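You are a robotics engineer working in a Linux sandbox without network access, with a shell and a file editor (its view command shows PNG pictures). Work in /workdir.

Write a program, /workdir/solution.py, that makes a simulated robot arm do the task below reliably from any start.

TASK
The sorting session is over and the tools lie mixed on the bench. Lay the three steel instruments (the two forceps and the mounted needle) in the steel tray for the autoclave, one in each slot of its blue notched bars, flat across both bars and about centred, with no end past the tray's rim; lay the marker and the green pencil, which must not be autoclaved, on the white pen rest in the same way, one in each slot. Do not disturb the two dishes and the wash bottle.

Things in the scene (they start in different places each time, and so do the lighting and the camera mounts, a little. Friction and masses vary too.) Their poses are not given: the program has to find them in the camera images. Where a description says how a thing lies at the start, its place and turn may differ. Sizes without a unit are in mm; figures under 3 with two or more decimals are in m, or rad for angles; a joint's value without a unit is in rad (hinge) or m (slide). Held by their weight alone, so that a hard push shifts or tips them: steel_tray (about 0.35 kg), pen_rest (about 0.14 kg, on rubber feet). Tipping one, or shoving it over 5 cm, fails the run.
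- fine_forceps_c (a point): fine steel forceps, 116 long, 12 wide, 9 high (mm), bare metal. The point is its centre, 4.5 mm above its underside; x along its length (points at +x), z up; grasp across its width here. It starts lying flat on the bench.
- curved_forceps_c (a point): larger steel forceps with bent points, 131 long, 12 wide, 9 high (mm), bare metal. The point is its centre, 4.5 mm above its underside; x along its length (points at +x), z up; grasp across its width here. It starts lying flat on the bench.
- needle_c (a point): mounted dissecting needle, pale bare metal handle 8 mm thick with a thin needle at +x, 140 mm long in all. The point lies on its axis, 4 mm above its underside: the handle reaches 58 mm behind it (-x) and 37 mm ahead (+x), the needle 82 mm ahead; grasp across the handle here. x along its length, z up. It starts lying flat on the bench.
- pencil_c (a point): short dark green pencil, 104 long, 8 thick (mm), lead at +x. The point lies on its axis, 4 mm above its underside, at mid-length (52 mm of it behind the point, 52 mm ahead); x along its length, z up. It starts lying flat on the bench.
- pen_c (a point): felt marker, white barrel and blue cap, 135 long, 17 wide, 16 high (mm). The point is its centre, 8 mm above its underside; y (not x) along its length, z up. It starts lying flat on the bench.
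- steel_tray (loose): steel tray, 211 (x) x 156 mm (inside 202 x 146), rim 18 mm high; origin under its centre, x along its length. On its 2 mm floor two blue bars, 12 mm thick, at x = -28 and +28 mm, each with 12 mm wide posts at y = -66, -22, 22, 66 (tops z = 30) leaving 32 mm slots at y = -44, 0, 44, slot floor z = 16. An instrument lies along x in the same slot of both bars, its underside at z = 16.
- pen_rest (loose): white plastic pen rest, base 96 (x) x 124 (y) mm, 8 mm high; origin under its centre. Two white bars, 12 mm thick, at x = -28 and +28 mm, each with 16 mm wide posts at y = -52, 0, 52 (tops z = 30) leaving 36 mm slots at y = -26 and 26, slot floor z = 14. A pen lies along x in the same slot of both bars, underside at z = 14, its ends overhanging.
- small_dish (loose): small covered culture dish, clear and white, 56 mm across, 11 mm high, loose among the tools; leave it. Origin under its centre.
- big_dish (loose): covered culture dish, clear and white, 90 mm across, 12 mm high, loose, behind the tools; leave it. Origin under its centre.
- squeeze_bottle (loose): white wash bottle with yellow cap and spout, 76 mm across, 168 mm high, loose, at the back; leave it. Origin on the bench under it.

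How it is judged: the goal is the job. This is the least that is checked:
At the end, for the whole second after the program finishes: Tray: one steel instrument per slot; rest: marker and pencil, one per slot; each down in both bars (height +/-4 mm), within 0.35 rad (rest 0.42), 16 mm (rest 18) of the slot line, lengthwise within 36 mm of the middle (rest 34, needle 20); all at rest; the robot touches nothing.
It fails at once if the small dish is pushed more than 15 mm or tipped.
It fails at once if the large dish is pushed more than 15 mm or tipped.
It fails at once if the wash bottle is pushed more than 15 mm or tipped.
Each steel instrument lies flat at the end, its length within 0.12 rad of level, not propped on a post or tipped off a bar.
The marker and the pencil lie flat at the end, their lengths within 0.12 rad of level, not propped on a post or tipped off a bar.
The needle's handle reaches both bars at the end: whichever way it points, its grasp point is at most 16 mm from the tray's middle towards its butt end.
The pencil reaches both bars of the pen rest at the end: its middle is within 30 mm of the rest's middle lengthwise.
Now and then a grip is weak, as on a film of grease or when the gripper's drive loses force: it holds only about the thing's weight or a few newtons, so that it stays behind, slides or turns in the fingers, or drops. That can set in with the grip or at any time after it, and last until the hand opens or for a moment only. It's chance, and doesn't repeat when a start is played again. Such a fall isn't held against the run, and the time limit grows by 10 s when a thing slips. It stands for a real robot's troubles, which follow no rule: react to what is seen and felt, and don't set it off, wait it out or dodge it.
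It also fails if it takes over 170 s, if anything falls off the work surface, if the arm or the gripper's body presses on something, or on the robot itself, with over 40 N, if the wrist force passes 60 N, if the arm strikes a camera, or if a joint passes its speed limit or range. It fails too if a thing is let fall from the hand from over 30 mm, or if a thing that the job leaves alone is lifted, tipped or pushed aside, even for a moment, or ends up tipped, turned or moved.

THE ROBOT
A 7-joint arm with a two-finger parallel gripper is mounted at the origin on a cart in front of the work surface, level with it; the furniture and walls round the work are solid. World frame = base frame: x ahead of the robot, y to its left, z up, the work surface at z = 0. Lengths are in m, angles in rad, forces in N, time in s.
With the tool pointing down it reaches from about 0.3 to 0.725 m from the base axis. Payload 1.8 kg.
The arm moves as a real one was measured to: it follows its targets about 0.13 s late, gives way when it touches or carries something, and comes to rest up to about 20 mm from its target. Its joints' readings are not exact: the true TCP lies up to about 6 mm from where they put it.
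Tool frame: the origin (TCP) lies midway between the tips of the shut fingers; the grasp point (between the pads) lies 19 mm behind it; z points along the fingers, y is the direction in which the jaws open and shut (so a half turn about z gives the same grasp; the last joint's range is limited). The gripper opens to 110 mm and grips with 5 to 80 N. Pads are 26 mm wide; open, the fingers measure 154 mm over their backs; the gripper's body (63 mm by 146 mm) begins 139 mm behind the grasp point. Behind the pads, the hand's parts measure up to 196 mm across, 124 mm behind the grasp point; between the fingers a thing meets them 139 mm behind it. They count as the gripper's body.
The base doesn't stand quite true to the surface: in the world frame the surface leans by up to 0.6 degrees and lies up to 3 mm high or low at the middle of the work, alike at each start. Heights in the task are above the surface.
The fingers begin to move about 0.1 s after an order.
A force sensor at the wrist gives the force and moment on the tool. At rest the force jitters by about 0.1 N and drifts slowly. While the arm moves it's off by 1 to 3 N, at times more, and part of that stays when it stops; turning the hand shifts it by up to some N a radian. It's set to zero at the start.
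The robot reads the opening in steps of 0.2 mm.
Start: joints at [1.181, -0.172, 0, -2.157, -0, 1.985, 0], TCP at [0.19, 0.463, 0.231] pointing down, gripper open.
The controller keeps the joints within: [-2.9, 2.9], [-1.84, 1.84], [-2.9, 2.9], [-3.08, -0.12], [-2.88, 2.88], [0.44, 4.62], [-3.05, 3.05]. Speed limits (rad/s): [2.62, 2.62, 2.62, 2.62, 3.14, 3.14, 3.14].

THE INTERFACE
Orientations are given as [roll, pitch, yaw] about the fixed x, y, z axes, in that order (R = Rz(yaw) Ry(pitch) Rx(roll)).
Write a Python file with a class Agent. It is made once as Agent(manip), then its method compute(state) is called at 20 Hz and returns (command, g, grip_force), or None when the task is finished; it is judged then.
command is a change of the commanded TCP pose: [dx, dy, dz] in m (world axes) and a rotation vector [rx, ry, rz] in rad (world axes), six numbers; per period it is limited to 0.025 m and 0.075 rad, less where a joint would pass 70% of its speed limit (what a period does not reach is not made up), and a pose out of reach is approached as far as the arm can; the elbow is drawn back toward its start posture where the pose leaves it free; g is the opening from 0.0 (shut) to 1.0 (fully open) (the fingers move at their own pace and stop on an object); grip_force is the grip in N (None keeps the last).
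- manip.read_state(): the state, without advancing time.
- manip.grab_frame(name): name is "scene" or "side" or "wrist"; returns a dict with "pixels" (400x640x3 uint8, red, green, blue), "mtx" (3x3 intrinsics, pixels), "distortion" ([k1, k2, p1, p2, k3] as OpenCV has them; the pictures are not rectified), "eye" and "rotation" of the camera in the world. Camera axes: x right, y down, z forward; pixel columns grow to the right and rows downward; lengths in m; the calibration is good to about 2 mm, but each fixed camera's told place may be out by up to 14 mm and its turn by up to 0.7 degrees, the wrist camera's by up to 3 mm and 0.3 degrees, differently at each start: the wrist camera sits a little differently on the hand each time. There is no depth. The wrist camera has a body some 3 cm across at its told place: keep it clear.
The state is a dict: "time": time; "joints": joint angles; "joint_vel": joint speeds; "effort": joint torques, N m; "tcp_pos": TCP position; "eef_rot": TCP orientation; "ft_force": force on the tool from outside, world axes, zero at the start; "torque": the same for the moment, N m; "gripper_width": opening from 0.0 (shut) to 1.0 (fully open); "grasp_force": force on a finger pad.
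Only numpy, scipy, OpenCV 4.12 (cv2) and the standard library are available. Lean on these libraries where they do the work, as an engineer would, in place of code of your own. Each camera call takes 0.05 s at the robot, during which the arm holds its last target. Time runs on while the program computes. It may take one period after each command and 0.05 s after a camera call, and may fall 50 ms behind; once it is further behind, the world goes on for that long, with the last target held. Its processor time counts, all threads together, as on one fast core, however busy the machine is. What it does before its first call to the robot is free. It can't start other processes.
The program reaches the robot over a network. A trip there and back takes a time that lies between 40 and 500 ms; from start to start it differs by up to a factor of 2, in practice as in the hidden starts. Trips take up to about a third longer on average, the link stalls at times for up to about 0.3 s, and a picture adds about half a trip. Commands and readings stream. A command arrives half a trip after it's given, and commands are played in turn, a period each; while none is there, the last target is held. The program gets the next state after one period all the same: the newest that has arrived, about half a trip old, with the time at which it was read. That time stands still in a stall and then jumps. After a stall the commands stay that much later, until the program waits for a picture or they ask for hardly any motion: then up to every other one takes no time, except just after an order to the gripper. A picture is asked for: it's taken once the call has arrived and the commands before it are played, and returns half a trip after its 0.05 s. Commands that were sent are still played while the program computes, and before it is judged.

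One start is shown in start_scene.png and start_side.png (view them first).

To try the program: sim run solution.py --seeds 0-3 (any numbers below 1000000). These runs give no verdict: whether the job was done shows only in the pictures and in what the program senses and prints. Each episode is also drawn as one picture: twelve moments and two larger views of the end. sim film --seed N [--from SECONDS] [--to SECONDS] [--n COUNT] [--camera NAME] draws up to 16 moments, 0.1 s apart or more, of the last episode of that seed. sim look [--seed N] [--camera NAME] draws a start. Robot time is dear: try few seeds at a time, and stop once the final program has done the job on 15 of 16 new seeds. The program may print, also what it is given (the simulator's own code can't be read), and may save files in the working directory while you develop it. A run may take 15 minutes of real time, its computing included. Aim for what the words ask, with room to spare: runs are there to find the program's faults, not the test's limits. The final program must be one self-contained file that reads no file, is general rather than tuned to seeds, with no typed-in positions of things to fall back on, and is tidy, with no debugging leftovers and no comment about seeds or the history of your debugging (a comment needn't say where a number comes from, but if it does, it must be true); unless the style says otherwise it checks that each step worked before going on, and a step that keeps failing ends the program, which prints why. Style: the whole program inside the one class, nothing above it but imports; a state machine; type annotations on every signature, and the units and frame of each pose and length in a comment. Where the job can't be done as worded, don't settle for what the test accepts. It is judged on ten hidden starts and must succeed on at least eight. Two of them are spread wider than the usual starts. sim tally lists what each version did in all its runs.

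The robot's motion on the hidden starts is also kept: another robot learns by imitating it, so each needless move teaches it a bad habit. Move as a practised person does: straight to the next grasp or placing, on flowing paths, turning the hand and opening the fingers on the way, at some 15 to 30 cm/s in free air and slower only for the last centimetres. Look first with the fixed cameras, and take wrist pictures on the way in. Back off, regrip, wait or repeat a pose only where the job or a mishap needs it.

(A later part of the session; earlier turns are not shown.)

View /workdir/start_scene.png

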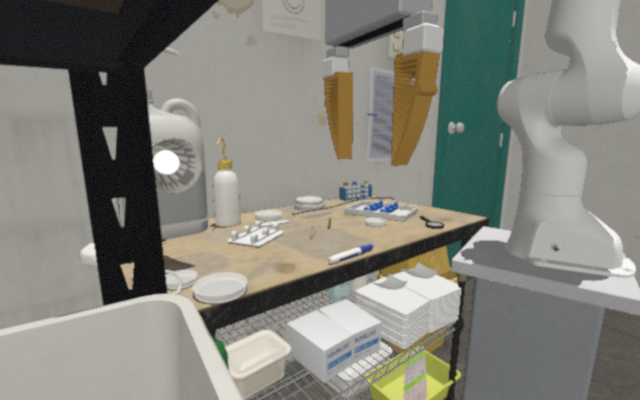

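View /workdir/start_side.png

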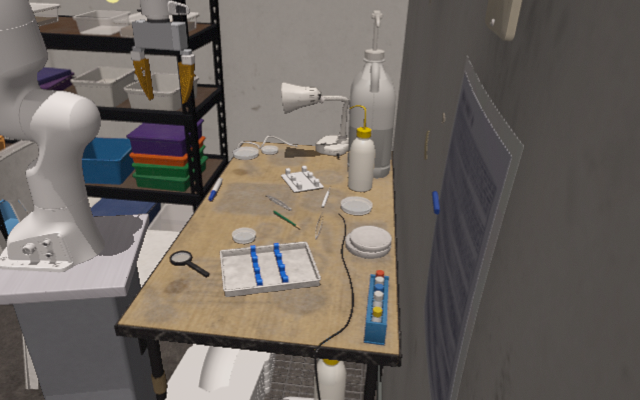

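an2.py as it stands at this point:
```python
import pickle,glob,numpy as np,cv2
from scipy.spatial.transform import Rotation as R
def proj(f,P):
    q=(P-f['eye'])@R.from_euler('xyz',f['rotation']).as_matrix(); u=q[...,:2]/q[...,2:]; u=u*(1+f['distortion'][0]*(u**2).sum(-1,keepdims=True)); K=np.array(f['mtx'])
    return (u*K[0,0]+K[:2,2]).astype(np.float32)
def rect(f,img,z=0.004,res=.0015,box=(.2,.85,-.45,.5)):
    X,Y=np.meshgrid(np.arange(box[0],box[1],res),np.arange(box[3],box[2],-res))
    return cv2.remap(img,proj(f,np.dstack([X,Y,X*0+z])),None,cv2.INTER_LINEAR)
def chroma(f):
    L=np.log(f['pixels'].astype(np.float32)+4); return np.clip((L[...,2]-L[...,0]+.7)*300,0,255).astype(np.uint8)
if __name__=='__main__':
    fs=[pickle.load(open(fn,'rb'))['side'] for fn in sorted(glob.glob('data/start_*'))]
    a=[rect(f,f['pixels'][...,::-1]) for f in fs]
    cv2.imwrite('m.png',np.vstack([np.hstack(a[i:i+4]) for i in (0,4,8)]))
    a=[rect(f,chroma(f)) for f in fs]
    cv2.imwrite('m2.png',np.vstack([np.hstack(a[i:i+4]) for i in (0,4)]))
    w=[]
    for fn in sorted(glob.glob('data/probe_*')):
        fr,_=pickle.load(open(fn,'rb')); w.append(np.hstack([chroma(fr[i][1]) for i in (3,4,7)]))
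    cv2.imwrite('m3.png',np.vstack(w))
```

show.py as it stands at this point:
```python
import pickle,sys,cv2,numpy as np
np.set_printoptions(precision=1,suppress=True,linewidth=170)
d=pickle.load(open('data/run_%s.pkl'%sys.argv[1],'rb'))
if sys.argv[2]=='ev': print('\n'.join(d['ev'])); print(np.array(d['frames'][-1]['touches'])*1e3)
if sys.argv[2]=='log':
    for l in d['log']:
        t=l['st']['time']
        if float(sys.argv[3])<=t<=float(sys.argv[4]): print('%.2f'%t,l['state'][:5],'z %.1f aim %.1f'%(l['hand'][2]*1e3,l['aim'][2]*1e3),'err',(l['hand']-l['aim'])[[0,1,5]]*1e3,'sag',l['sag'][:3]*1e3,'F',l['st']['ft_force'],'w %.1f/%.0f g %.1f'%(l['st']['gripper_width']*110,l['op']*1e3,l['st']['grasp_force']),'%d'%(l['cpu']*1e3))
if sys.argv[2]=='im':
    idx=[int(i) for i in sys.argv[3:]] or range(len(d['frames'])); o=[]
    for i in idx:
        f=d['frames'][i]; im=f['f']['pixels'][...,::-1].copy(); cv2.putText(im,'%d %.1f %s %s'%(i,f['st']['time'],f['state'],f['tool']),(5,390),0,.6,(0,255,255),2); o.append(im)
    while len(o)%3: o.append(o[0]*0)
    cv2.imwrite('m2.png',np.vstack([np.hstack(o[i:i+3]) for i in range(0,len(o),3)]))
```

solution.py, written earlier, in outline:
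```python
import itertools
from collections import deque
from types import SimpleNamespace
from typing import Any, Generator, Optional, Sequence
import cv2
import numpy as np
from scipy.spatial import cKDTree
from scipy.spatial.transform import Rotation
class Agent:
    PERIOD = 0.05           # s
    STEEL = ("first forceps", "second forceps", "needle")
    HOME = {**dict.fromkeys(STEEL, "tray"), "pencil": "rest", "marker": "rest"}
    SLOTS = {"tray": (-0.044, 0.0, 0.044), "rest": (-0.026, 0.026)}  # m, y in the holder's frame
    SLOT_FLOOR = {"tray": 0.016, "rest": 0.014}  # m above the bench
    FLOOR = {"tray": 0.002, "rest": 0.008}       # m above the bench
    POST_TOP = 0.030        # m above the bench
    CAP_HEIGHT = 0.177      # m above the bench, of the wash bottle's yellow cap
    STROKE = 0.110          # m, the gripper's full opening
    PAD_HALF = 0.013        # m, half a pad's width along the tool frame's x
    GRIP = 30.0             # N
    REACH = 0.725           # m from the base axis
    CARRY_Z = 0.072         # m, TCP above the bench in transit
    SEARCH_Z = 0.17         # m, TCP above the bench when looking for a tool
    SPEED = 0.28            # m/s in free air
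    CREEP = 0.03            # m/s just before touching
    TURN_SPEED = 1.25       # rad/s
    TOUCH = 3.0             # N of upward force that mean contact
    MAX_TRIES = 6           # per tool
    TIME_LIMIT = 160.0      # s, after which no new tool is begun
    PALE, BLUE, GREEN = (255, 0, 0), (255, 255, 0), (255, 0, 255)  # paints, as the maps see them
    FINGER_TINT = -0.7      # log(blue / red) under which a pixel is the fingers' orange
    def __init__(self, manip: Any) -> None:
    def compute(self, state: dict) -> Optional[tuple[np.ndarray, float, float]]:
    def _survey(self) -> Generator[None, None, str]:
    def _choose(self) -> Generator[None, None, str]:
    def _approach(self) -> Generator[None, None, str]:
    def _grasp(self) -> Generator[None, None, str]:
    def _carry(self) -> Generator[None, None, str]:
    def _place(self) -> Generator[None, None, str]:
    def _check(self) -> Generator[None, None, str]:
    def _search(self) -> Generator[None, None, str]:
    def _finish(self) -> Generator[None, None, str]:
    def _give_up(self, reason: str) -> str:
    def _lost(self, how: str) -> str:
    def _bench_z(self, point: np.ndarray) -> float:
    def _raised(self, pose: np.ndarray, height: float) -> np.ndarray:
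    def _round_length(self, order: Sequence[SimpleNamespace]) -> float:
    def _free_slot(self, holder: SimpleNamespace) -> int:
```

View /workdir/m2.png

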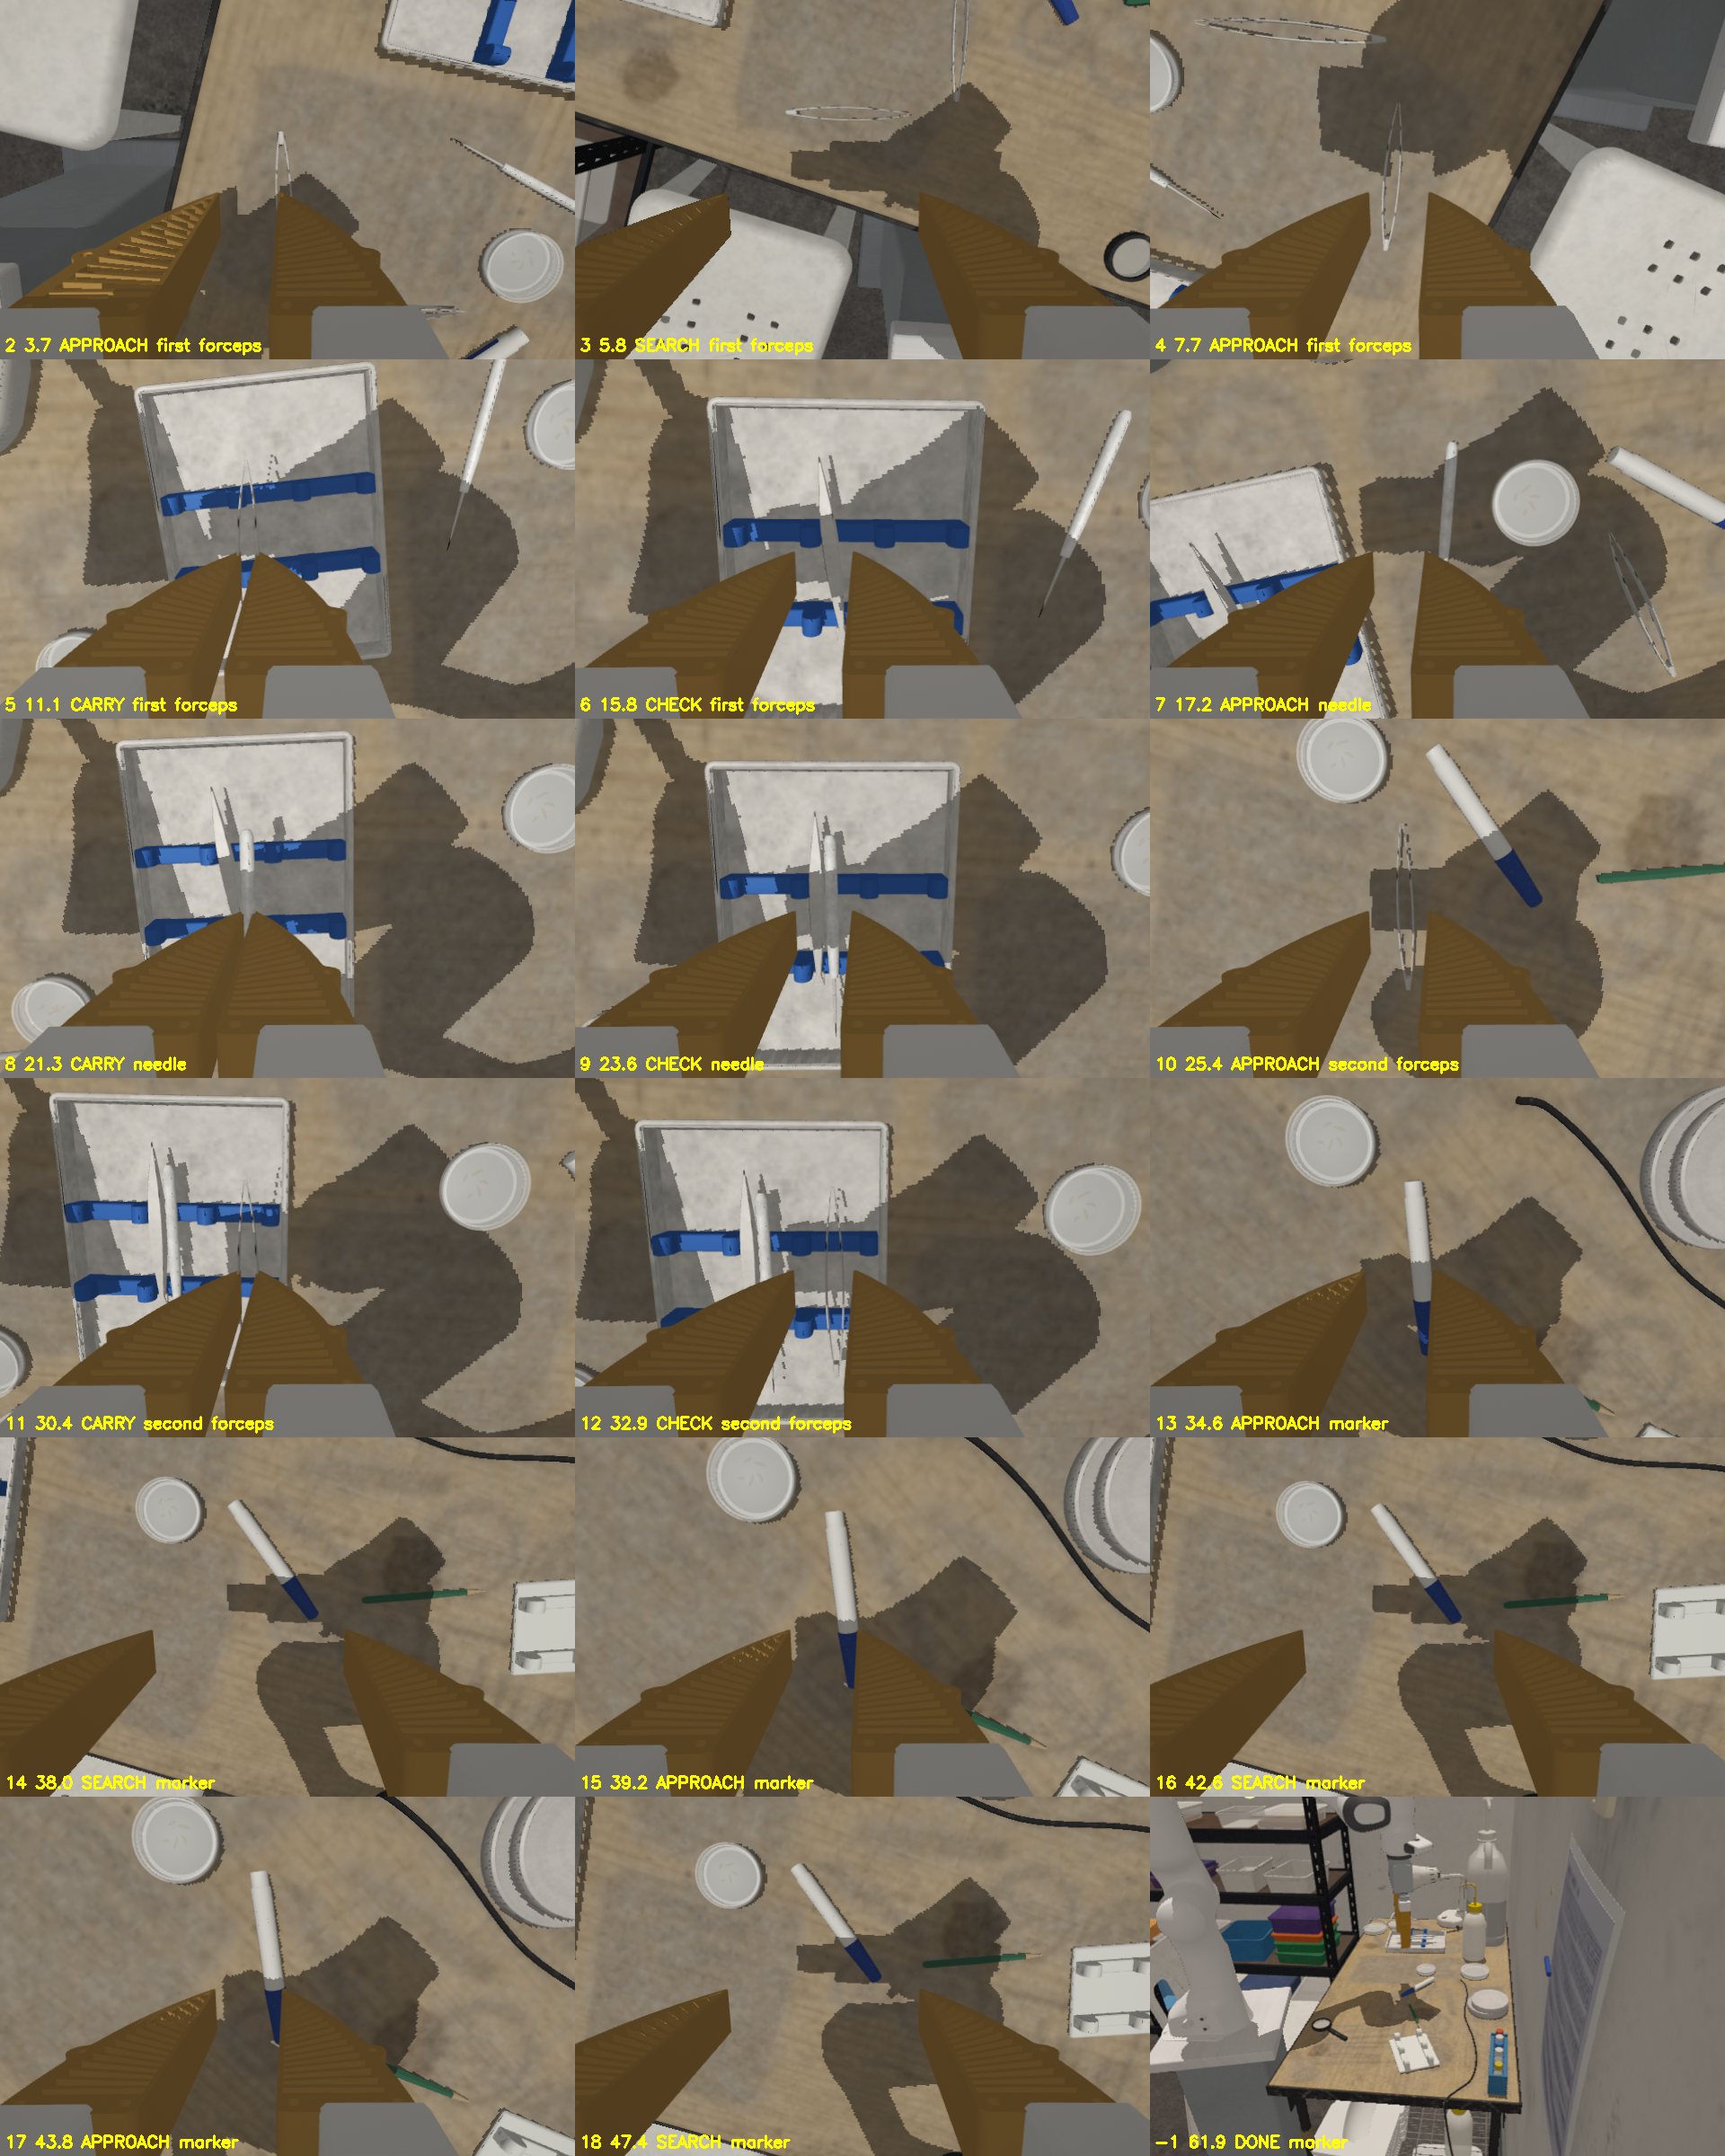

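```bash
cd /workdir; sim film --seed 0 --from 10.5 --to 15 --n 4 --camera scene; sim film --seed 0 --from 10.5 --to 15 --n 4 --camera side; cat > an4.py <<'E'
from an2 import *
o=[]
for fn in sorted(glob.glob('data/probe_*')):
    A=pickle.load(open(fn,'rb'))[0]
    o.append(np.hstack([cv2.resize(A[0][1]['pixels'][50:170,250:410,::-1],None,fx=4,fy=4,interpolation=cv2.INTER_CUBIC),cv2.resize(A[1][1]['pixels'][100:220,80:240,::-1],None,fx=4,fy=4,interpolation=cv2.INTER_CUBIC)]))
cv2.imwrite('m.png',np.vstack(o))
fs=[pickle.load(open(fn,'rb'))['side'] for fn in sorted(glob.glob('data/start_*'))]
X,Z=np.meshgrid(np.arange(.4,.9,.0012),np.arange(.35,-.05,-.0012))
a=[cv2.remap(f['pixels'][...,::-1],proj(f,np.dstack([X,X*0+.54,Z])),None,cv2.INTER_CUBIC) for f in fs]
cv2.imwrite('m3.png',np.vstack([np.hstack(a[i:i+4]) for i in (0,4,8)]))
E
python3 an4.py; ls -t pics | head -2 | xargs -I{} echo pics/{} | xargs python3 -c "
import sys,cv2,numpy as np
cv2.imwrite('m2.png',np.vstack([cv2.imread(f) for f in sys.argv[1:]]))"
```

View /workdir/m.png

View /workdir/m2.png

View /workdir/m3.png

```text
picture: /workdir/pics/part_0_0.png
picture: /workdir/pics/part_1_0.png
```

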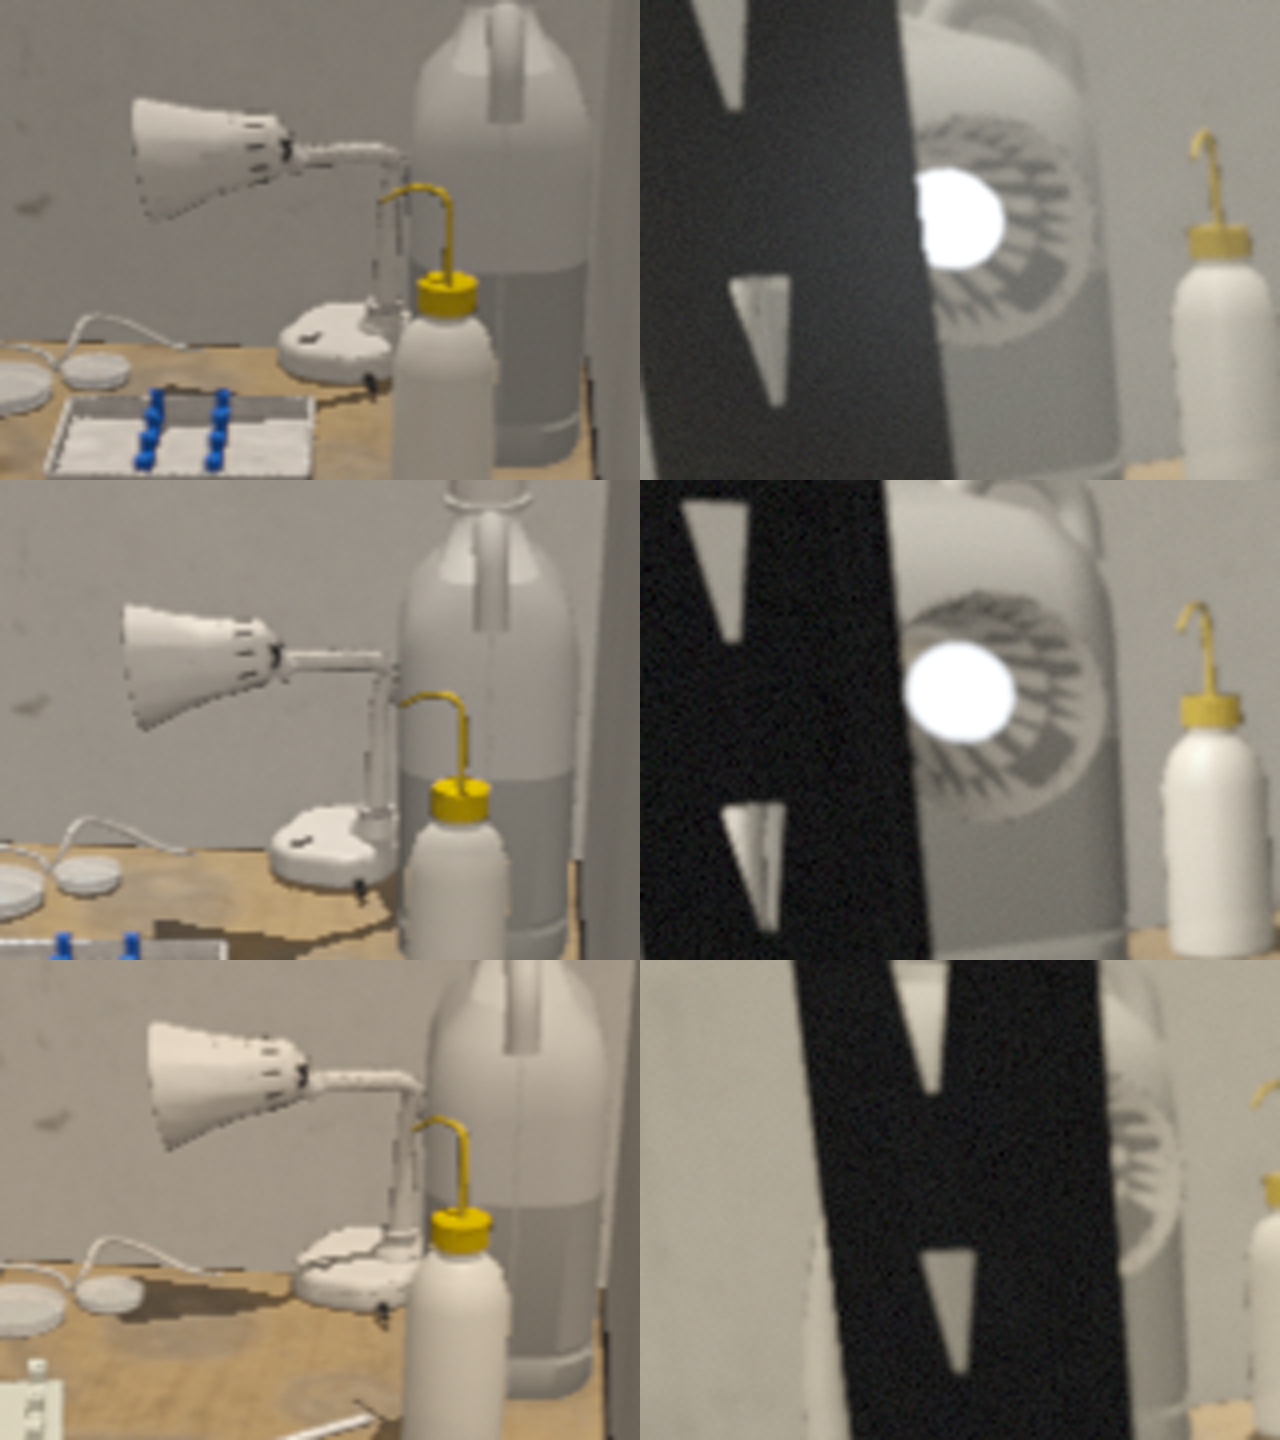

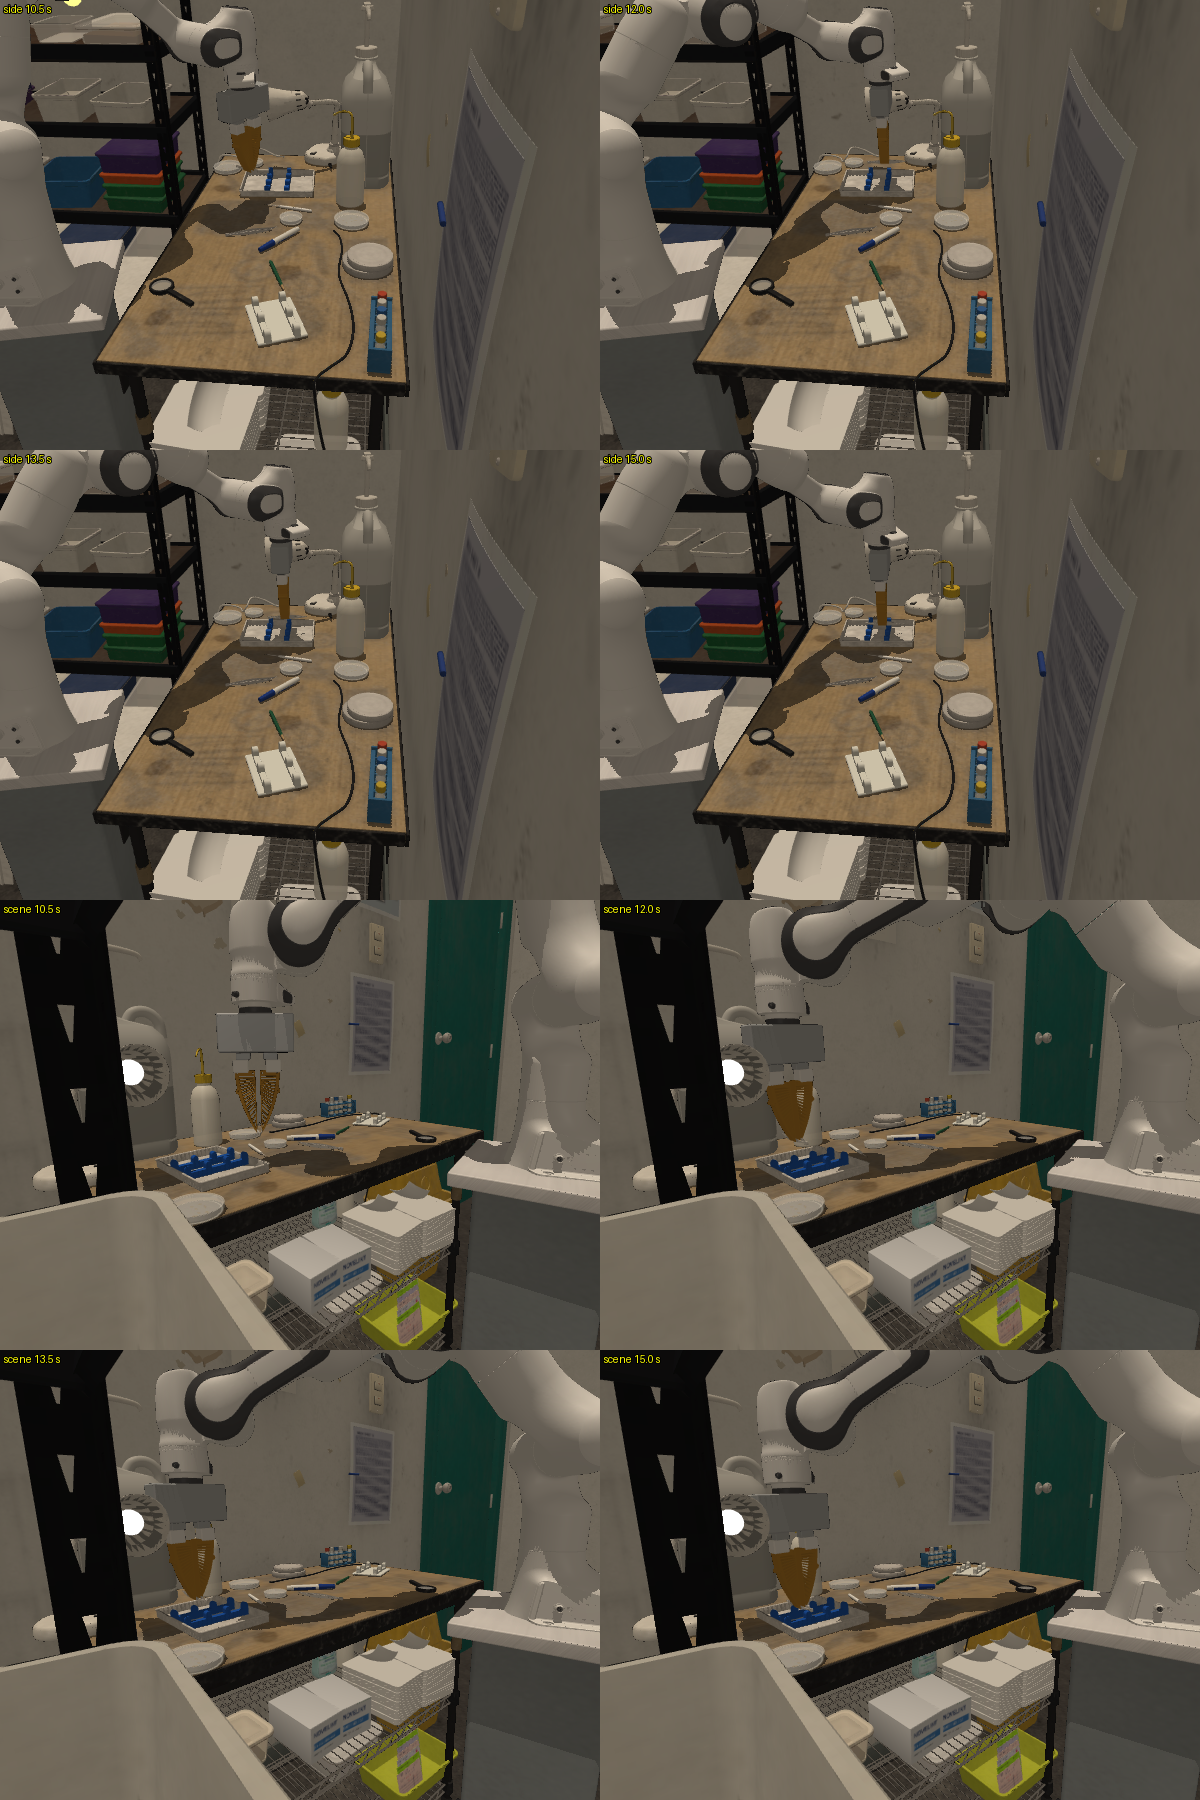

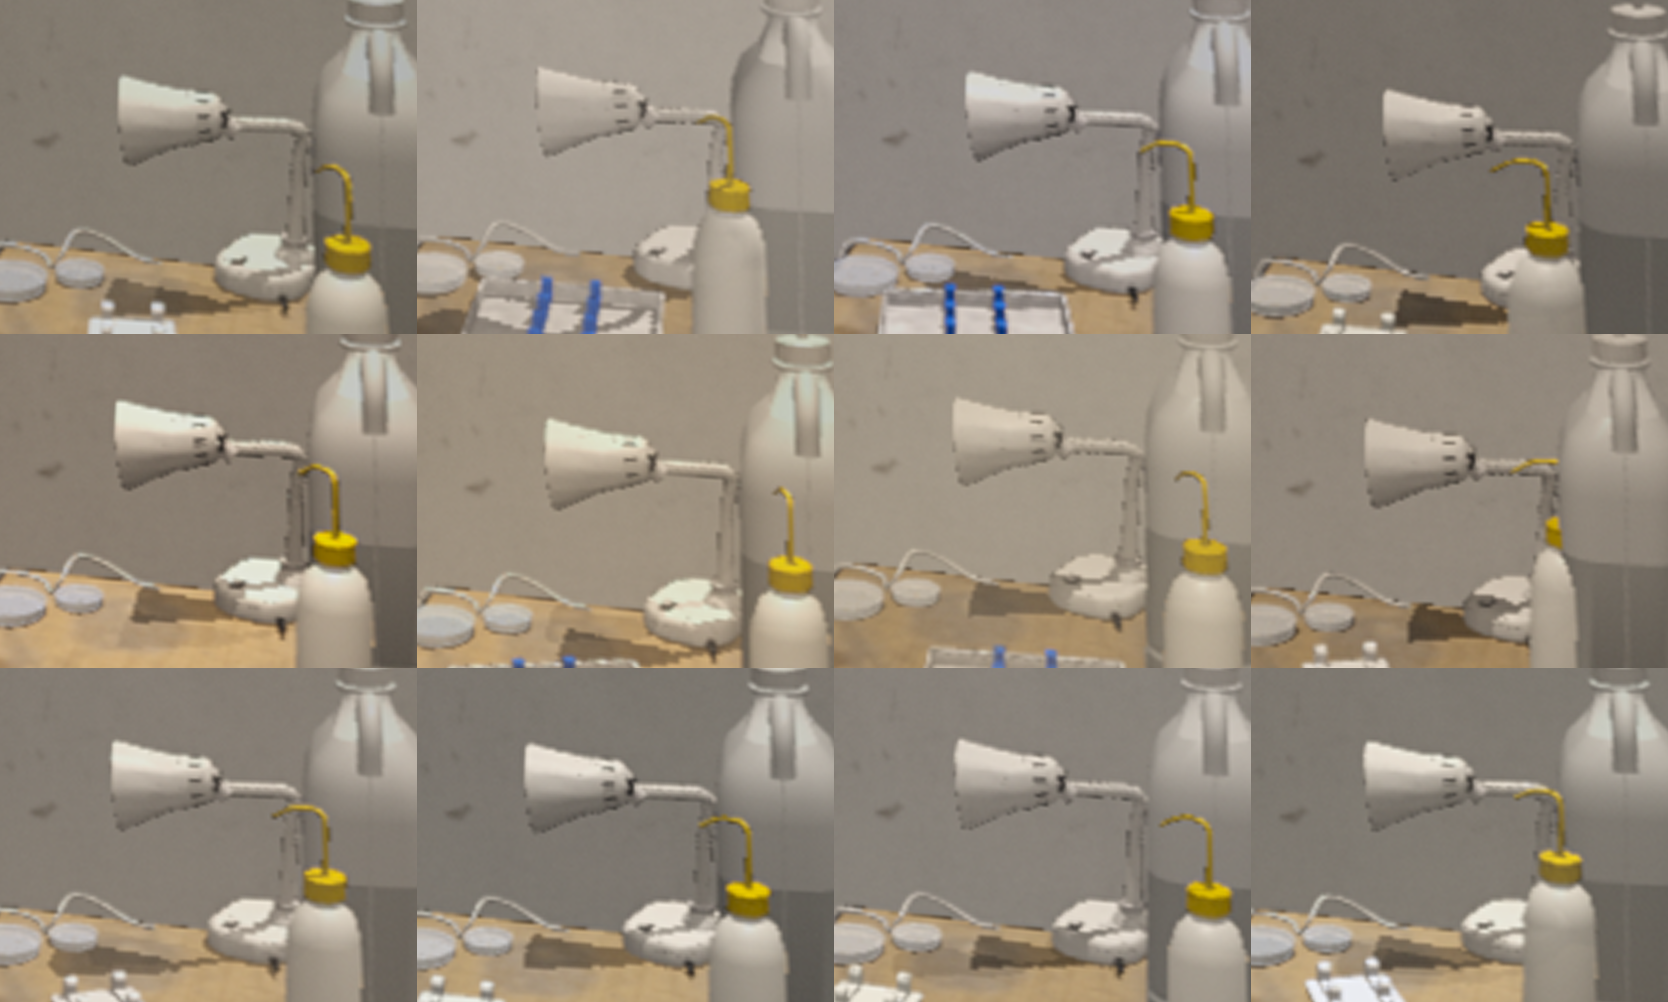

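```bash
cd /workdir; python3 show.py 41085 log 16.8 19.9 | awk 'NR%2' | cut -c1-110; python3 show.py 41085 log 25 28.4| awk 'NR%2'| cut -c1-110; python3 -c "import matplotlib; print(matplotlib.__version__)"; cat > kin.py <<'E'
import pickle,numpy as np,sys
from scipy.spatial.transform import Rotation as R
from solution import Agent
np.set_printoptions(precision=1,suppress=True,linewidth=170)
DH=[(0,.333,0),(0,0,-1),(0,.316,1),(.0825,0,1),(-.0825,.384,-1),(0,0,1),(.088,0,1)]
def fk(q):
    T=np.eye(4);o=[]
    for (a,d,al),t in zip(DH,q):
        ca,sa=1-abs(al),al;c,s=np.cos(t),np.sin(t)
        T=T@np.array([[c,-s,0,a],[s*ca,c*ca,-sa,-d*sa],[s*sa,c*sa,ca,d*ca],[0,0,0,1]]);o.append(T)
    return o
def jac(q,p): return np.array([np.r_[np.cross(T[:3,2],p-T[:3,3]),T[:3,2]] for T in fk(q)]).T
if __name__=='__main__':
  d=pickle.load(open('data/run_41085.pkl','rb'))
  for l in d['log'][::3]:
    st=l['st']
    if 23<st['time']<36:
        J=jac(st['joints'],st['tcp_pos']); e=np.r_[l['hand'][:3]-l['sent'][:3],(Agent._orientation(l['hand'])*Agent._orientation(l['sent']).inv()).as_rotvec()]
        print('%.2f'%st['time'],l['state'][:4],np.linalg.pinv(J)@e*1e3,(st['joint_vel']*1e3).round())
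  print((np.linalg.inv(fk(st['joints'])[-1])@np.r_[st['tcp_pos'],1])*1e3)
E
python3 kin.py
```

```text
16.85 APPRO z 60.7 aim 76.7 err [-11.  107.7 167.5] sag [ 13.2 -20.    2.8] F [ 3.3 -3.9  0.5] w 30.0/30 g 0.0
16.93 GRASP z 67.5 aim 75.2 err [-2.2 17.9 46.7] sag [ 12.9 -19.9  -0.2] F [ 4.2 -5.3 -1. ] w 30.0/30 g 0.0 31
17.35 GRASP z 70.1 aim 67.7 err [-5.8 14.5 44.9] sag [ 11.1 -17.5  -2. ] F [ 2.6 -5.  -0.2] w 30.0/30 g 0.0 0
17.45 GRASP z 70.6 aim 54.2 err [-8.1 16.1 48.4] sag [  9.2 -14.8  -3.2] F [ 2.3 -4.9 -0.3] w 30.0/30 g 0.0 1
17.56 GRASP z 69.8 aim 38.2 err [-8.  16.5 44.8] sag [  8.  -12.2  -4. ] F [ 2.5 -4.7 -0.8] w 30.0/30 g 0.0 1
17.66 GRASP z 67.4 aim 28.3 err [-7.8 16.1 38.5] sag [ 7.6 -9.9 -4.2] F [ 2.3 -3.6  0.4] w 30.0/30 g 0.0 1
17.74 GRASP z 62.9 aim 25.6 err [-8.1 14.5 32.7] sag [ 7.1 -9.  -4.2] F [ 1.8 -4.2  1. ] w 30.0/30 g 0.0 0
17.84 GRASP z 53.1 aim 24.9 err [-8.5 11.  26. ] sag [ 5.5 -8.2 -4.2] F [ 3.1 -3.9  0.7] w 30.0/30 g 0.0 1
17.95 GRASP z 39.7 aim 24.7 err [-9.   6.6 20.3] sag [ 3.1 -8.1 -4.2] F [ 2.5 -3.3  0.5] w 30.0/30 g 0.0 1
18.05 GRASP z 30.1 aim 24.7 err [-9.1  3.7 16.7] sag [ 1.1 -8.1 -4.2] F [ 2.9 -4.5 -0.5] w 30.0/30 g 0.0 0
18.15 GRASP z 25.4 aim 24.7 err [-8.8  2.  14.2] sag [-0.1 -8.  -4.2] F [ 2.6 -4.6 -1.1] w 30.0/30 g 0.0 0
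18.25 GRASP z 24.6 aim 24.7 err [-8.4  1.  11. ] sag [-0.7 -8.  -4.2] F [ 1.9 -5.1 -0.5] w 30.0/30 g 0.0 0
18.34 GRASP z 25.5 aim 24.7 err [-7.   0.8  7.9] sag [-1.1 -7.8 -4. ] F [ 2.7 -5.1  0.1] w 30.0/30 g 0.0 0
18.38 GRASP z 25.9 aim 24.7 err [-6.4  0.8  6.8] sag [-1.4 -7.6 -3.7] F [ 3.  -4.6  0.5] w 30.0/30 g 0.0 1
18.55 GRASP z 27.5 aim 20.2 err [-4.1  0.6  3.7] sag [-2.1 -7.5 -2.6] F [ 2.7 -4.5  0.5] w 30.0/30 g 0.0 0
18.66 GRASP z 27.7 aim 12.2 err [-3.6  0.4  3. ] sag [-2.9 -7.5 -1.9] F [ 2.9 -4.5 -0.1] w 30.0/30 g 0.0 0
18.75 GRASP z 27.7 aim 8.9 err [-3.6  0.3  2.6] sag [-3.6 -7.5 -1.5] F [ 2.7 -4.6  0. ] w 30.0/30 g 0.0 0
18.84 GRASP z 27.1 aim 5.9 err [-3.7  0.2  2.2] sag [-4.1 -7.5 -1.5] F [ 2.4 -4.2  0.2] w 30.0/30 g 0.0 0
18.93 GRASP z 24.5 aim 2.9 err [-3.6  0.2  1.7] sag [-4.6 -7.5 -1.5] F [ 3.4 -4.7  0.8] w 30.0/30 g 0.0 0
19.04 GRASP z 17.5 aim -0.1 err [-3.4 -0.   0.7] sag [-5.  -7.5 -1.5] F [ 2.5 -5.1  0.1] w 30.0/30 g 0.0 0
19.15 GRASP z 10.6 aim -3.1 err [-3.3 -0.3 -0. ] sag [-5.6 -7.6 -1.5] F [ 2.4 -5.1 -0.1] w 30.0/30 g 0.0 0
19.25 GRASP z 5.7 aim -6.1 err [-2.9 -0.2 -0.5] sag [-6.  -7.7 -1.5] F [ 2.1 -4.4 -0.2] w 30.0/30 g 0.0 0
19.35 GRASP z 3.2 aim 2.2 err [-2.2  0.1 -0.9] sag [-6.  -7.7 -1.5] F [-1.7 -6.7  8.3] w 30.0/0 g 5.1 1
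19.46 GRASP z 3.5 aim 2.2 err [-1.6  0.4 -1.2] sag [-6.  -7.7 -1.5] F [ 1.4 -5.3  3.2] w 30.0/0 g 1.6 0
19.55 GRASP z 3.4 aim 2.2 err [-1.6  0.3 -1.5] sag [-6.  -7.7 -1.5] F [ 1.3 -5.4  4.7] w 30.0/0 g 2.5 0
19.64 GRASP z 3.7 aim 2.2 err [-1.3  0.5 -1.8] sag [-6.  -7.7 -1.5] F [ 1.5 -4.8  2.3] w 30.0/0 g 1.1 0
19.73 GRASP z 4.2 aim 2.2 err [-0.5  1.1 -2.2] sag [-6.  -7.7 -1.5] F [ 2.7 -4.5  0.5] w 9.3/0 g 0.0 0
19.85 CARRY z 4.3 aim 2.6 err [-0.3  1.7 -2.5] sag [-6.  -7.7 -1.5] F [ 2.5 -4.8  0.4] w 5.1/0 g 30.0 2
25.53 GRASP z 81.2 aim 72.0 err [-10.6 -16.7   0.9] sag [13.9  6.4 -6.4] F [ 2.  -3.1  0.1] w 34.4/34 g 0.0 0
25.62 GRASP z 81.5 aim 61.5 err [-11.7 -17.4   0.8] sag [11.2  3.7 -4.9] F [ 2.4 -2.7  0.2] w 34.4/34 g 0.0 50
25.73 GRASP z 80.8 aim 46.0 err [-11.3 -16.6   2. ] sag [ 8.6  1.1 -4.4] F [ 2.2 -2.3  0.9] w 34.4/34 g 0.0 0
25.78 GRASP z 80.2 aim 32.0 err [-11.1 -16.1   2.4] sag [ 7.2 -0.3 -4.5] F [ 2.9 -2.3  0.6] w 34.4/34 g 0.0 1
25.78 GRASP z 80.2 aim 27.1 err [-11.1 -16.1   2.4] sag [ 7.2 -0.3 -4.5] F [ 2.9 -2.3  0.6] w 34.4/34 g 0.0 1
26.03 GRASP z 66.8 aim 25.9 err [-11.1 -10.5   5.4] sag [ 5.4 -0.9 -4.5] F [ 2.6 -2.7  0.1] w 34.4/34 g 0.0 0
26.13 GRASP z 60.0 aim 25.6 err [-11.1  -9.5   6.1] sag [ 3.5 -2.1 -4.5] F [ 3. -3. -0.] w 34.4/34 g 0.0 0
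26.23 GRASP z 51.9 aim 25.6 err [-9.3 -7.9  5.5] sag [ 2.  -3.8 -4.5] F [ 2.6 -2.5  0.3] w 34.4/34 g 0.0 0
26.32 GRASP z 42.6 aim 25.5 err [-8.5 -6.9  5.2] sag [ 0.6 -5.3 -3.2] F [ 2.8 -2.6 -0.2] w 34.4/34 g 0.0 1
26.43 GRASP z 33.0 aim 25.5 err [-9.5 -6.7  6.2] sag [-0.7 -6.1 -1.7] F [ 3.  -3.6 -0.7] w 34.4/34 g 0.0 0
26.53 GRASP z 28.1 aim 25.5 err [-10.5  -6.7   7.3] sag [-2.2 -6.7 -1.7] F [ 2.7 -2.2 -1.1] w 34.4/34 g 0.0 0
26.62 GRASP z 27.2 aim 25.5 err [-9.9 -5.9  8.6] sag [-3.8 -7.  -2.1] F [ 2.1 -2.5 -0.5] w 34.4/34 g 0.0 0
26.73 GRASP z 28.3 aim 25.5 err [-7.2 -4.  11. ] sag [-4.2 -7.  -2. ] F [ 2.4 -2.9  0. ] w 34.4/34 g 0.0 0
26.82 GRASP z 29.2 aim 24.0 err [-5.2 -2.3 12.8] sag [-4.2 -7.  -1.4] F [ 2.3 -2.7  0.2] w 34.4/34 g 0.0 0
26.92 GRASP z 29.2 aim 16.5 err [-3.8 -0.9 14.2] sag [-4.2 -7.  -0.2] F [ 2.6 -2.3 -0.2] w 34.4/34 g 0.0 0
26.92 GRASP z 29.2 aim 10.5 err [-3.8 -0.9 14.2] sag [-4.2 -7.  -0.2] F [ 2.6 -2.3 -0.2] w 34.4/34 g 0.0 0
27.13 GRASP z 28.4 aim 7.5 err [-1.1  0.4 15. ] sag [-4.2 -6.9  0.1] F [ 3.  -2.4 -0.2] w 34.4/34 g 0.0 1
27.23 GRASP z 28.0 aim 4.5 err [-0.4  0.6 14.7] sag [-4.3 -6.7  0.2] F [ 2.9 -2.2  0.1] w 34.4/34 g 0.0 0
27.34 GRASP z 25.5 aim 1.5 err [-0.8  0.6 14.4] sag [-4.6 -6.5  0.2] F [ 2.9 -1.8  0.3] w 34.4/34 g 0.0 0
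27.43 GRASP z 21.0 aim -1.5 err [-1.1  0.9 14.1] sag [-5.  -6.4  0.2] F [ 2.8 -2.6  0.7] w 34.4/34 g 0.0 0
27.54 GRASP z 14.1 aim -4.5 err [-1.5  1.  14. ] sag [-5.3 -6.2  1. ] F [ 3.2 -2.1 -0.1] w 34.4/34 g 0.0 0
27.63 GRASP z 8.8 aim -7.5 err [-2.   0.7 12.9] sag [-5.7 -6.2  1. ] F [ 2.3 -2.1  0.2] w 34.4/34 g 0.0 0
27.74 GRASP z 4.0 aim -10.5 err [-2.1  0.3 10.6] sag [-5.9 -6.2  1. ] F [ 2.5 -2.6 -0.2] w 34.4/34 g 0.0 0
27.82 GRASP z 3.3 aim 2.1 err [-1.4  0.5  8.8] sag [-5.9 -6.2  1. ] F [-1.8 -3.6  8.9] w 34.4/0 g 4.1 0
27.93 GRASP z 3.3 aim 2.1 err [-1.3  0.5  6.7] sag [-5.9 -6.2  1. ] F [-2.3 -3.7  8. ] w 34.4/0 g 4.0 0
28.03 GRASP z 3.3 aim 2.1 err [-1.4  0.5  5.6] sag [-5.9 -6.2  1. ] F [-2.  -3.4  9.1] w 34.4/0 g 4.4 1
28.11 GRASP z 3.2 aim 2.1 err [-1.4  0.5  5.2] sag [-5.9 -6.2  1. ] F [-1.8 -3.5 10. ] w 34.4/0 g 5.0 0
28.23 GRASP z 3.5 aim 2.1 err [-0.7  0.7  4. ] sag [-5.9 -6.2  1. ] F [ 1.3 -2.1  3.7] w 27.7/0 g 2.1 0
28.32 GRASP z 4.1 aim 2.1 err [0.6 1.3 3. ] sag [-5.9 -6.2  1. ] F [ 2.7 -2.   0.1] w 9.5/0 g 30.0 0
23.08 CHEC [-5.6 71.5  2.8 -6.1 13.8 68.3  5.1] [-1. -0. -3. -0. -0.  1. -5.]
23.69 APPR [-3.  19.7  1.1 12.3 10.8 23.   9.1] [   3. -100.   -1.    0.   -0.  -78.   -0.]
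23.81 APPR [12.8 62.3 -1.  92.8  7.2 -6.5 39.9] [ 1.  4. -1. -2. -1. -6. -3.]
23.97 APPR [ 45.1 162.5  -2.3 257.8   3.3 -77.4 100.4] [  0.  -2. -16. -31.  -0. -13. -66.]
24.06 APPR [  79.9  270.8   -3.   429.2   -1.3 -147.9  164.4] [  -0.  -71.  -56. -183.    1.    1. -170.]
24.06 APPR [ 117.1  380.7   -4.   610.4   -3.7 -219.4  237.5] [  -0.  -71.  -56. -183.    1.    1. -170.]
24.43 APPR [ 112.2  351.4    2.7  536.5  -12.7 -210.7  244.3] [ -70. -255.   -0. -343.    1.  104. -181.]
24.58 APPR [ 135.5  401.3   10.2  608.7  -25.1 -236.3  291.4] [-151. -405.  -48. -647.   -0.  246. -436.]
24.73 APPR [ 142.1  409.7   20.9  600.9  -37.3 -227.5  318.8] [-258. -531.  -86. -818.   -1.  277. -587.]
24.88 APPR [ 122.6  362.6   30.   508.9  -46.7 -185.4  302.8] [-282. -607. -110. -852.   14.  267. -653.]
25.53 GRAS [ -7.   15.7  -2.7  33.7 -32.4 -42.4  24.6] [  -0. -116.   14. -122.    0.   35.   -9.]
25.69 GRAS [-10.9 -41.7  -5.7  26.  -37.9 -87.8  18.7] [  0.   3.   7. -32.  33.  75. -33.]
25.78 GRAS [ -13.1  -95.6   -7.5   26.   -40.7 -134.8   14.5] [ -0.   1.  13. -63.  35. 126. -19.]
25.99 GRAS [  -9.4 -101.    -5.3    2.1  -35.4 -101.3   15.3] [ -0. 164.  44. -52.  27. 203.  -0.]
26.13 GRAS [ -7.6 -91.5  -5.6 -16.4 -33.3 -73.9  12.1] [  0. 181.  19.   1.  29. 188.  -0.]
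26.28 GRAS [ -6.9 -67.5  -7.5 -30.7 -29.1 -31.4   7.9] [ -1. 265.  22.  -0.  30. 249.  -0.]
26.43 GRAS [ -5.8 -45.7  -8.4 -40.2 -28.4  -6.7   5.5] [ -1. 170.  13.   1.   1. 103.   0.]
26.57 GRAS [ -4.8 -34.2  -8.  -43.8 -27.9   0.2   2.7] [ 0. 56. 16. 45. -0.  0. -0.]
26.73 GRAS [ -3.  -32.9  -6.2 -40.1 -27.7   1.9  -0.7] [ 0. 18. 24. 59.  1.  1.  0.]
26.88 GRAS [ -1.6 -43.7  -4.5 -34.3 -26.6  -7.4  -5.2] [-0. 39. 17. 45.  4. -0.  0.]
26.92 GRAS [ -1.4 -68.1  -4.8 -29.4 -29.  -35.8  -4.7] [ 0. 42. 13. 44.  3.  0. -0.]
27.18 GRAS [ -0.6 -69.   -4.2 -18.2 -28.8 -46.7  -7.5] [-0. 31.  0. 29.  4. -0.  0.]
27.34 GRAS [ -0.1 -72.2  -3.8 -15.4 -29.  -56.  -10.1] [ 0. 89.  6. -0. 12. 63. -1.]
27.47 GRAS [  0.6 -69.3  -3.3 -16.4 -28.3 -54.7 -12.7] [ -7. 154.  16.  -1.  11. 131.  -0.]
27.63 GRAS [  1.4 -56.6  -3.4 -16.4 -27.8 -48.5 -12.3] [-16. 127.  13.   0.   5. 102.  12.]
27.77 GRAS [  1.  -19.3  -3.1 -17.5 -24.1 -12.8 -12.5] [-16.  46.  16.  25.  14.  18.  12.]
27.93 GRAS [  1.  -18.9  -3.2 -16.3 -23.  -12.8 -10.6] [-14.  -0.  13.   0.   0.   2.  15.]
28.07 GRAS [  0.9 -18.6  -3.3 -16.2 -22.4 -12.8  -9.8] [-15.   2.  14.   1.  -0.   1.   4.]
28.23 GRAS [  0.9 -18.6  -3.3 -15.3 -21.8 -12.4  -9.1] [-8.  0. 12. 28. -0. 26. 19.]
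28.39 CARR [  1.  -16.7  -3.2 -13.6 -21.1  -9.4  -7.9] [-13.  -1.  12.   2.  -3.   2.   4.]
28.42 CARR [  0.4  17.5  -2.1 -15.9 -17.3  27.1 -10.6] [-13.   0.  11.   2.   1.  -4.   2.]
28.69 CARR [ -2.6  97.1  -0.5 -24.5  -8.1 115.1 -21.1] [-11.   0.  11.   1.  -0.  -1.  -0.]
28.83 CARR [-20.9 127.6  -7.9 -63.   -1.9 184.  -71.1] [-8. -0.  7.  2.  0. -0.  1.]
28.97 CARR [ -59.2   81.   -27.5 -138.1    0.6  214.2 -172.2] [-8.  1.  3. 41.  0. -2.  7.]
29.12 CARR [ -98.3    4.5  -52.2 -211.8    1.2  210.2 -280.9] [  -1. -183.    5.  184.    0. -415.   36.]
29.29 CARR [-117.6 -130.8  -84.2 -272.    -0.9  135.2 -361.8] [   0. -291.  125.  281.   -0. -488.  294.]
29.44 CARR [-127.2 -239.   -97.  -339.7   24.2  115.6 -414.4] [ 107.   30.  207.  372.   -2. -248.  589.]
29.57 CARR [-133.8 -318.8  -90.2 -415.3   50.8  129.8 -441.5] [ 239.  262.  165.  472.    1. -166.  693.]
29.73 CARR [-122.1 -324.6  -48.9 -428.6   70.6  145.4 -377.5] [ 276.  522.   88.  683.   -1. -180.  669.]
30.44 PLAC [-15.1  -8.9  16.1 -26.4  29.6  24.6 -31.5] [ -1. 107. -16. 122.  -3. -41.   7.]
30.58 PLAC [-17.1  -6.6  17.2  18.2  34.6 -25.1 -31.1] [  0.   2. -12.  27. -33. -29.  13.]
30.73 PLAC [-15.5  -4.6  14.7  39.   30.4 -47.6 -27.9] [  1.  13.  -4.  -1. -45.   1.  18.]
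30.89 PLAC [-15.3  -2.1  12.8  34.5  26.5 -47.7 -28.1] [   0.   45.  -14. -116.  -17.  141.    0.]
31.03 PLAC [-17.2  -9.3  13.   35.7  27.4 -64.5 -29.7] [  0.  40.  -7. -78.  -3. 100.   0.]
31.18 PLAC [-19.2  -7.6  13.7  40.2  30.  -72.8 -30.8] [ 14.  23. -14. -60.  -0. 123.   1.]
31.31 PLAC [-19.2  -7.8  14.   35.6  29.7 -63.2 -30.3] [  23.   51.  -20. -100.  -10.  200.    0.]
31.49 PLAC [-17.9  -5.4  14.   19.9  26.1 -39.6 -30.1] [ 25.  47. -20. -69.  -6. 129.   0.]
31.63 PLAC [-17.   -8.1  14.1  12.5  24.7 -34.1 -29.4] [ 15.  29. -15. -34.  -0.  69.  -0.]
31.78 PLAC [-16.4   7.8  13.5   7.3  23.3 -11.9 -28.7] [ 6.  3. -5. -3. -0. 16. -0.]
31.82 PLAC [-16.4   7.8  13.5   7.3  23.2 -11.6 -28.6] [ 6. -2. -6.  2.  1. -2. -1.]
32.08 CHEC [-15.8  12.7  12.9   6.3  22.1  -5.1 -28. ] [ 5.  2. -9. -1. -0.  4. -0.]
32.23 CHEC [-15.3  52.   11.5  -1.1  20.2  41.7 -26.8] [ 4. -1. -8.  1. -2.  1. -0.]
32.38 CHEC [-14.5  91.2  10.2  -8.6  18.3  88.4 -25.6] [ 9. -1. -9.  1.  1.  2.  1.]
32.53 APPR [-12.6  21.1   9.8  11.   16.4  21.4 -22.8] [  7. -30.  -6.  15.   1.  -1.   0.]
33.03 APPR [ 3.2 26.7  4.4 39.9 15.5  8.5 20.1] [  1. -24.  -1.  -0.  -0. -24.   0.]
33.21 APPR [ 47.1  82.2  -3.6 128.7  15.3 -28.6 152.9] [  0.  -1.  -9. -26.   0. -17.   1.]
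33.36 APPR [ 98.7 157.2 -11.9 236.8  14.9 -72.5 306.2] [ -13.  -23.  -65. -124.   -1.   -0. -362.]
33.51 APPR [ 128.3  215.6  -11.8  311.2   11.9 -112.2  385.3] [-237. -213.  -22. -396.    0.  122. -929.]
33.65 APPR [ 135.2  236.1   -8.7  330.1    8.6 -122.2  417.4] [ -409.  -384.   -13.  -571.    -1.   188. -1198.]
33.82 APPR [ 119.1  210.3   -3.5  291.4    0.8 -107.8  403.2] [ -427.  -467.   -36.  -618.    -1.   195. -1280.]
33.95 APPR [117.1 188.1   4.3 263.2  -7.9 -98.4 428.5] [ -368.  -457.   -64.  -606.     0.   183. -1270.]
34.11 APPR [ 97.8 138.3  13.8 194.  -21.  -79.2 389.5] [ -309.  -383.   -97.  -536.    -1.   155. -1256.]
34.25 GRAS [  2.3  27.7  -8.5  31.3 -25.6 -24.1  33.1] [ -289.  -283.  -119.  -416.     0.   134. -1216.]
34.76 GRAS [  5.5   1.1  -5.3  33.8 -37.1 -51.3  43.9] [  1.  -1.  12.   0.   0.   5. -13.]
34.91 GRAS [   7.1  -40.7   -4.3   45.6  -37.3 -100.1   46.6] [ -1.  -0.  -1. -49.  49.  90. -74.]
35.05 GRAS [   7.8  -83.2   -3.1   41.3  -35.1 -128.1   41.2] [   0.   45.   -1. -134.   58.  233.  -97.]
35.21 GRAS [  9.6 -86.7  -2.9   5.5 -32.8 -86.7  36.4] [  -0.  238.   -0. -126.   35.  359.  -50.]
35.36 GRAS [ 11.9 -61.3  -4.7 -19.6 -31.4 -41.4  34.7] [ -8. 328.  -1.  -6.  18. 258. -28.]
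35.51 GRAS [ 13.1 -36.2  -7.7 -25.2 -32.3 -23.2  34. ] [-22. 176.  -0.   7.   1. 123. -21.]
35.66 GRAS [ 12.6 -30.1 -10.3 -22.  -33.6 -23.9  33. ] [-17.  61.  -0.  38.   5.  42. -18.]
35.81 GRAS [ 11.4 -33.6 -11.3 -16.6 -32.9 -27.8  30.8] [-18.  34.  11.  21.  11.  49. -17.]
35.96 GRAS [ 11.2 -37.2 -11.5 -15.  -32.  -29.6  29.5] [-17.  50.  19.   0.   1.  56.  -3.]
[   0.    -0.   348.3 1000. ]
Traceback (most recent call last):
  File "<string>", line 1, in <module>
    import matplotlib; print(matplotlib.__version__)
    ^^^^^^^^^^^^^^^^^
ModuleNotFoundError: No module named 'matplotlib'
```

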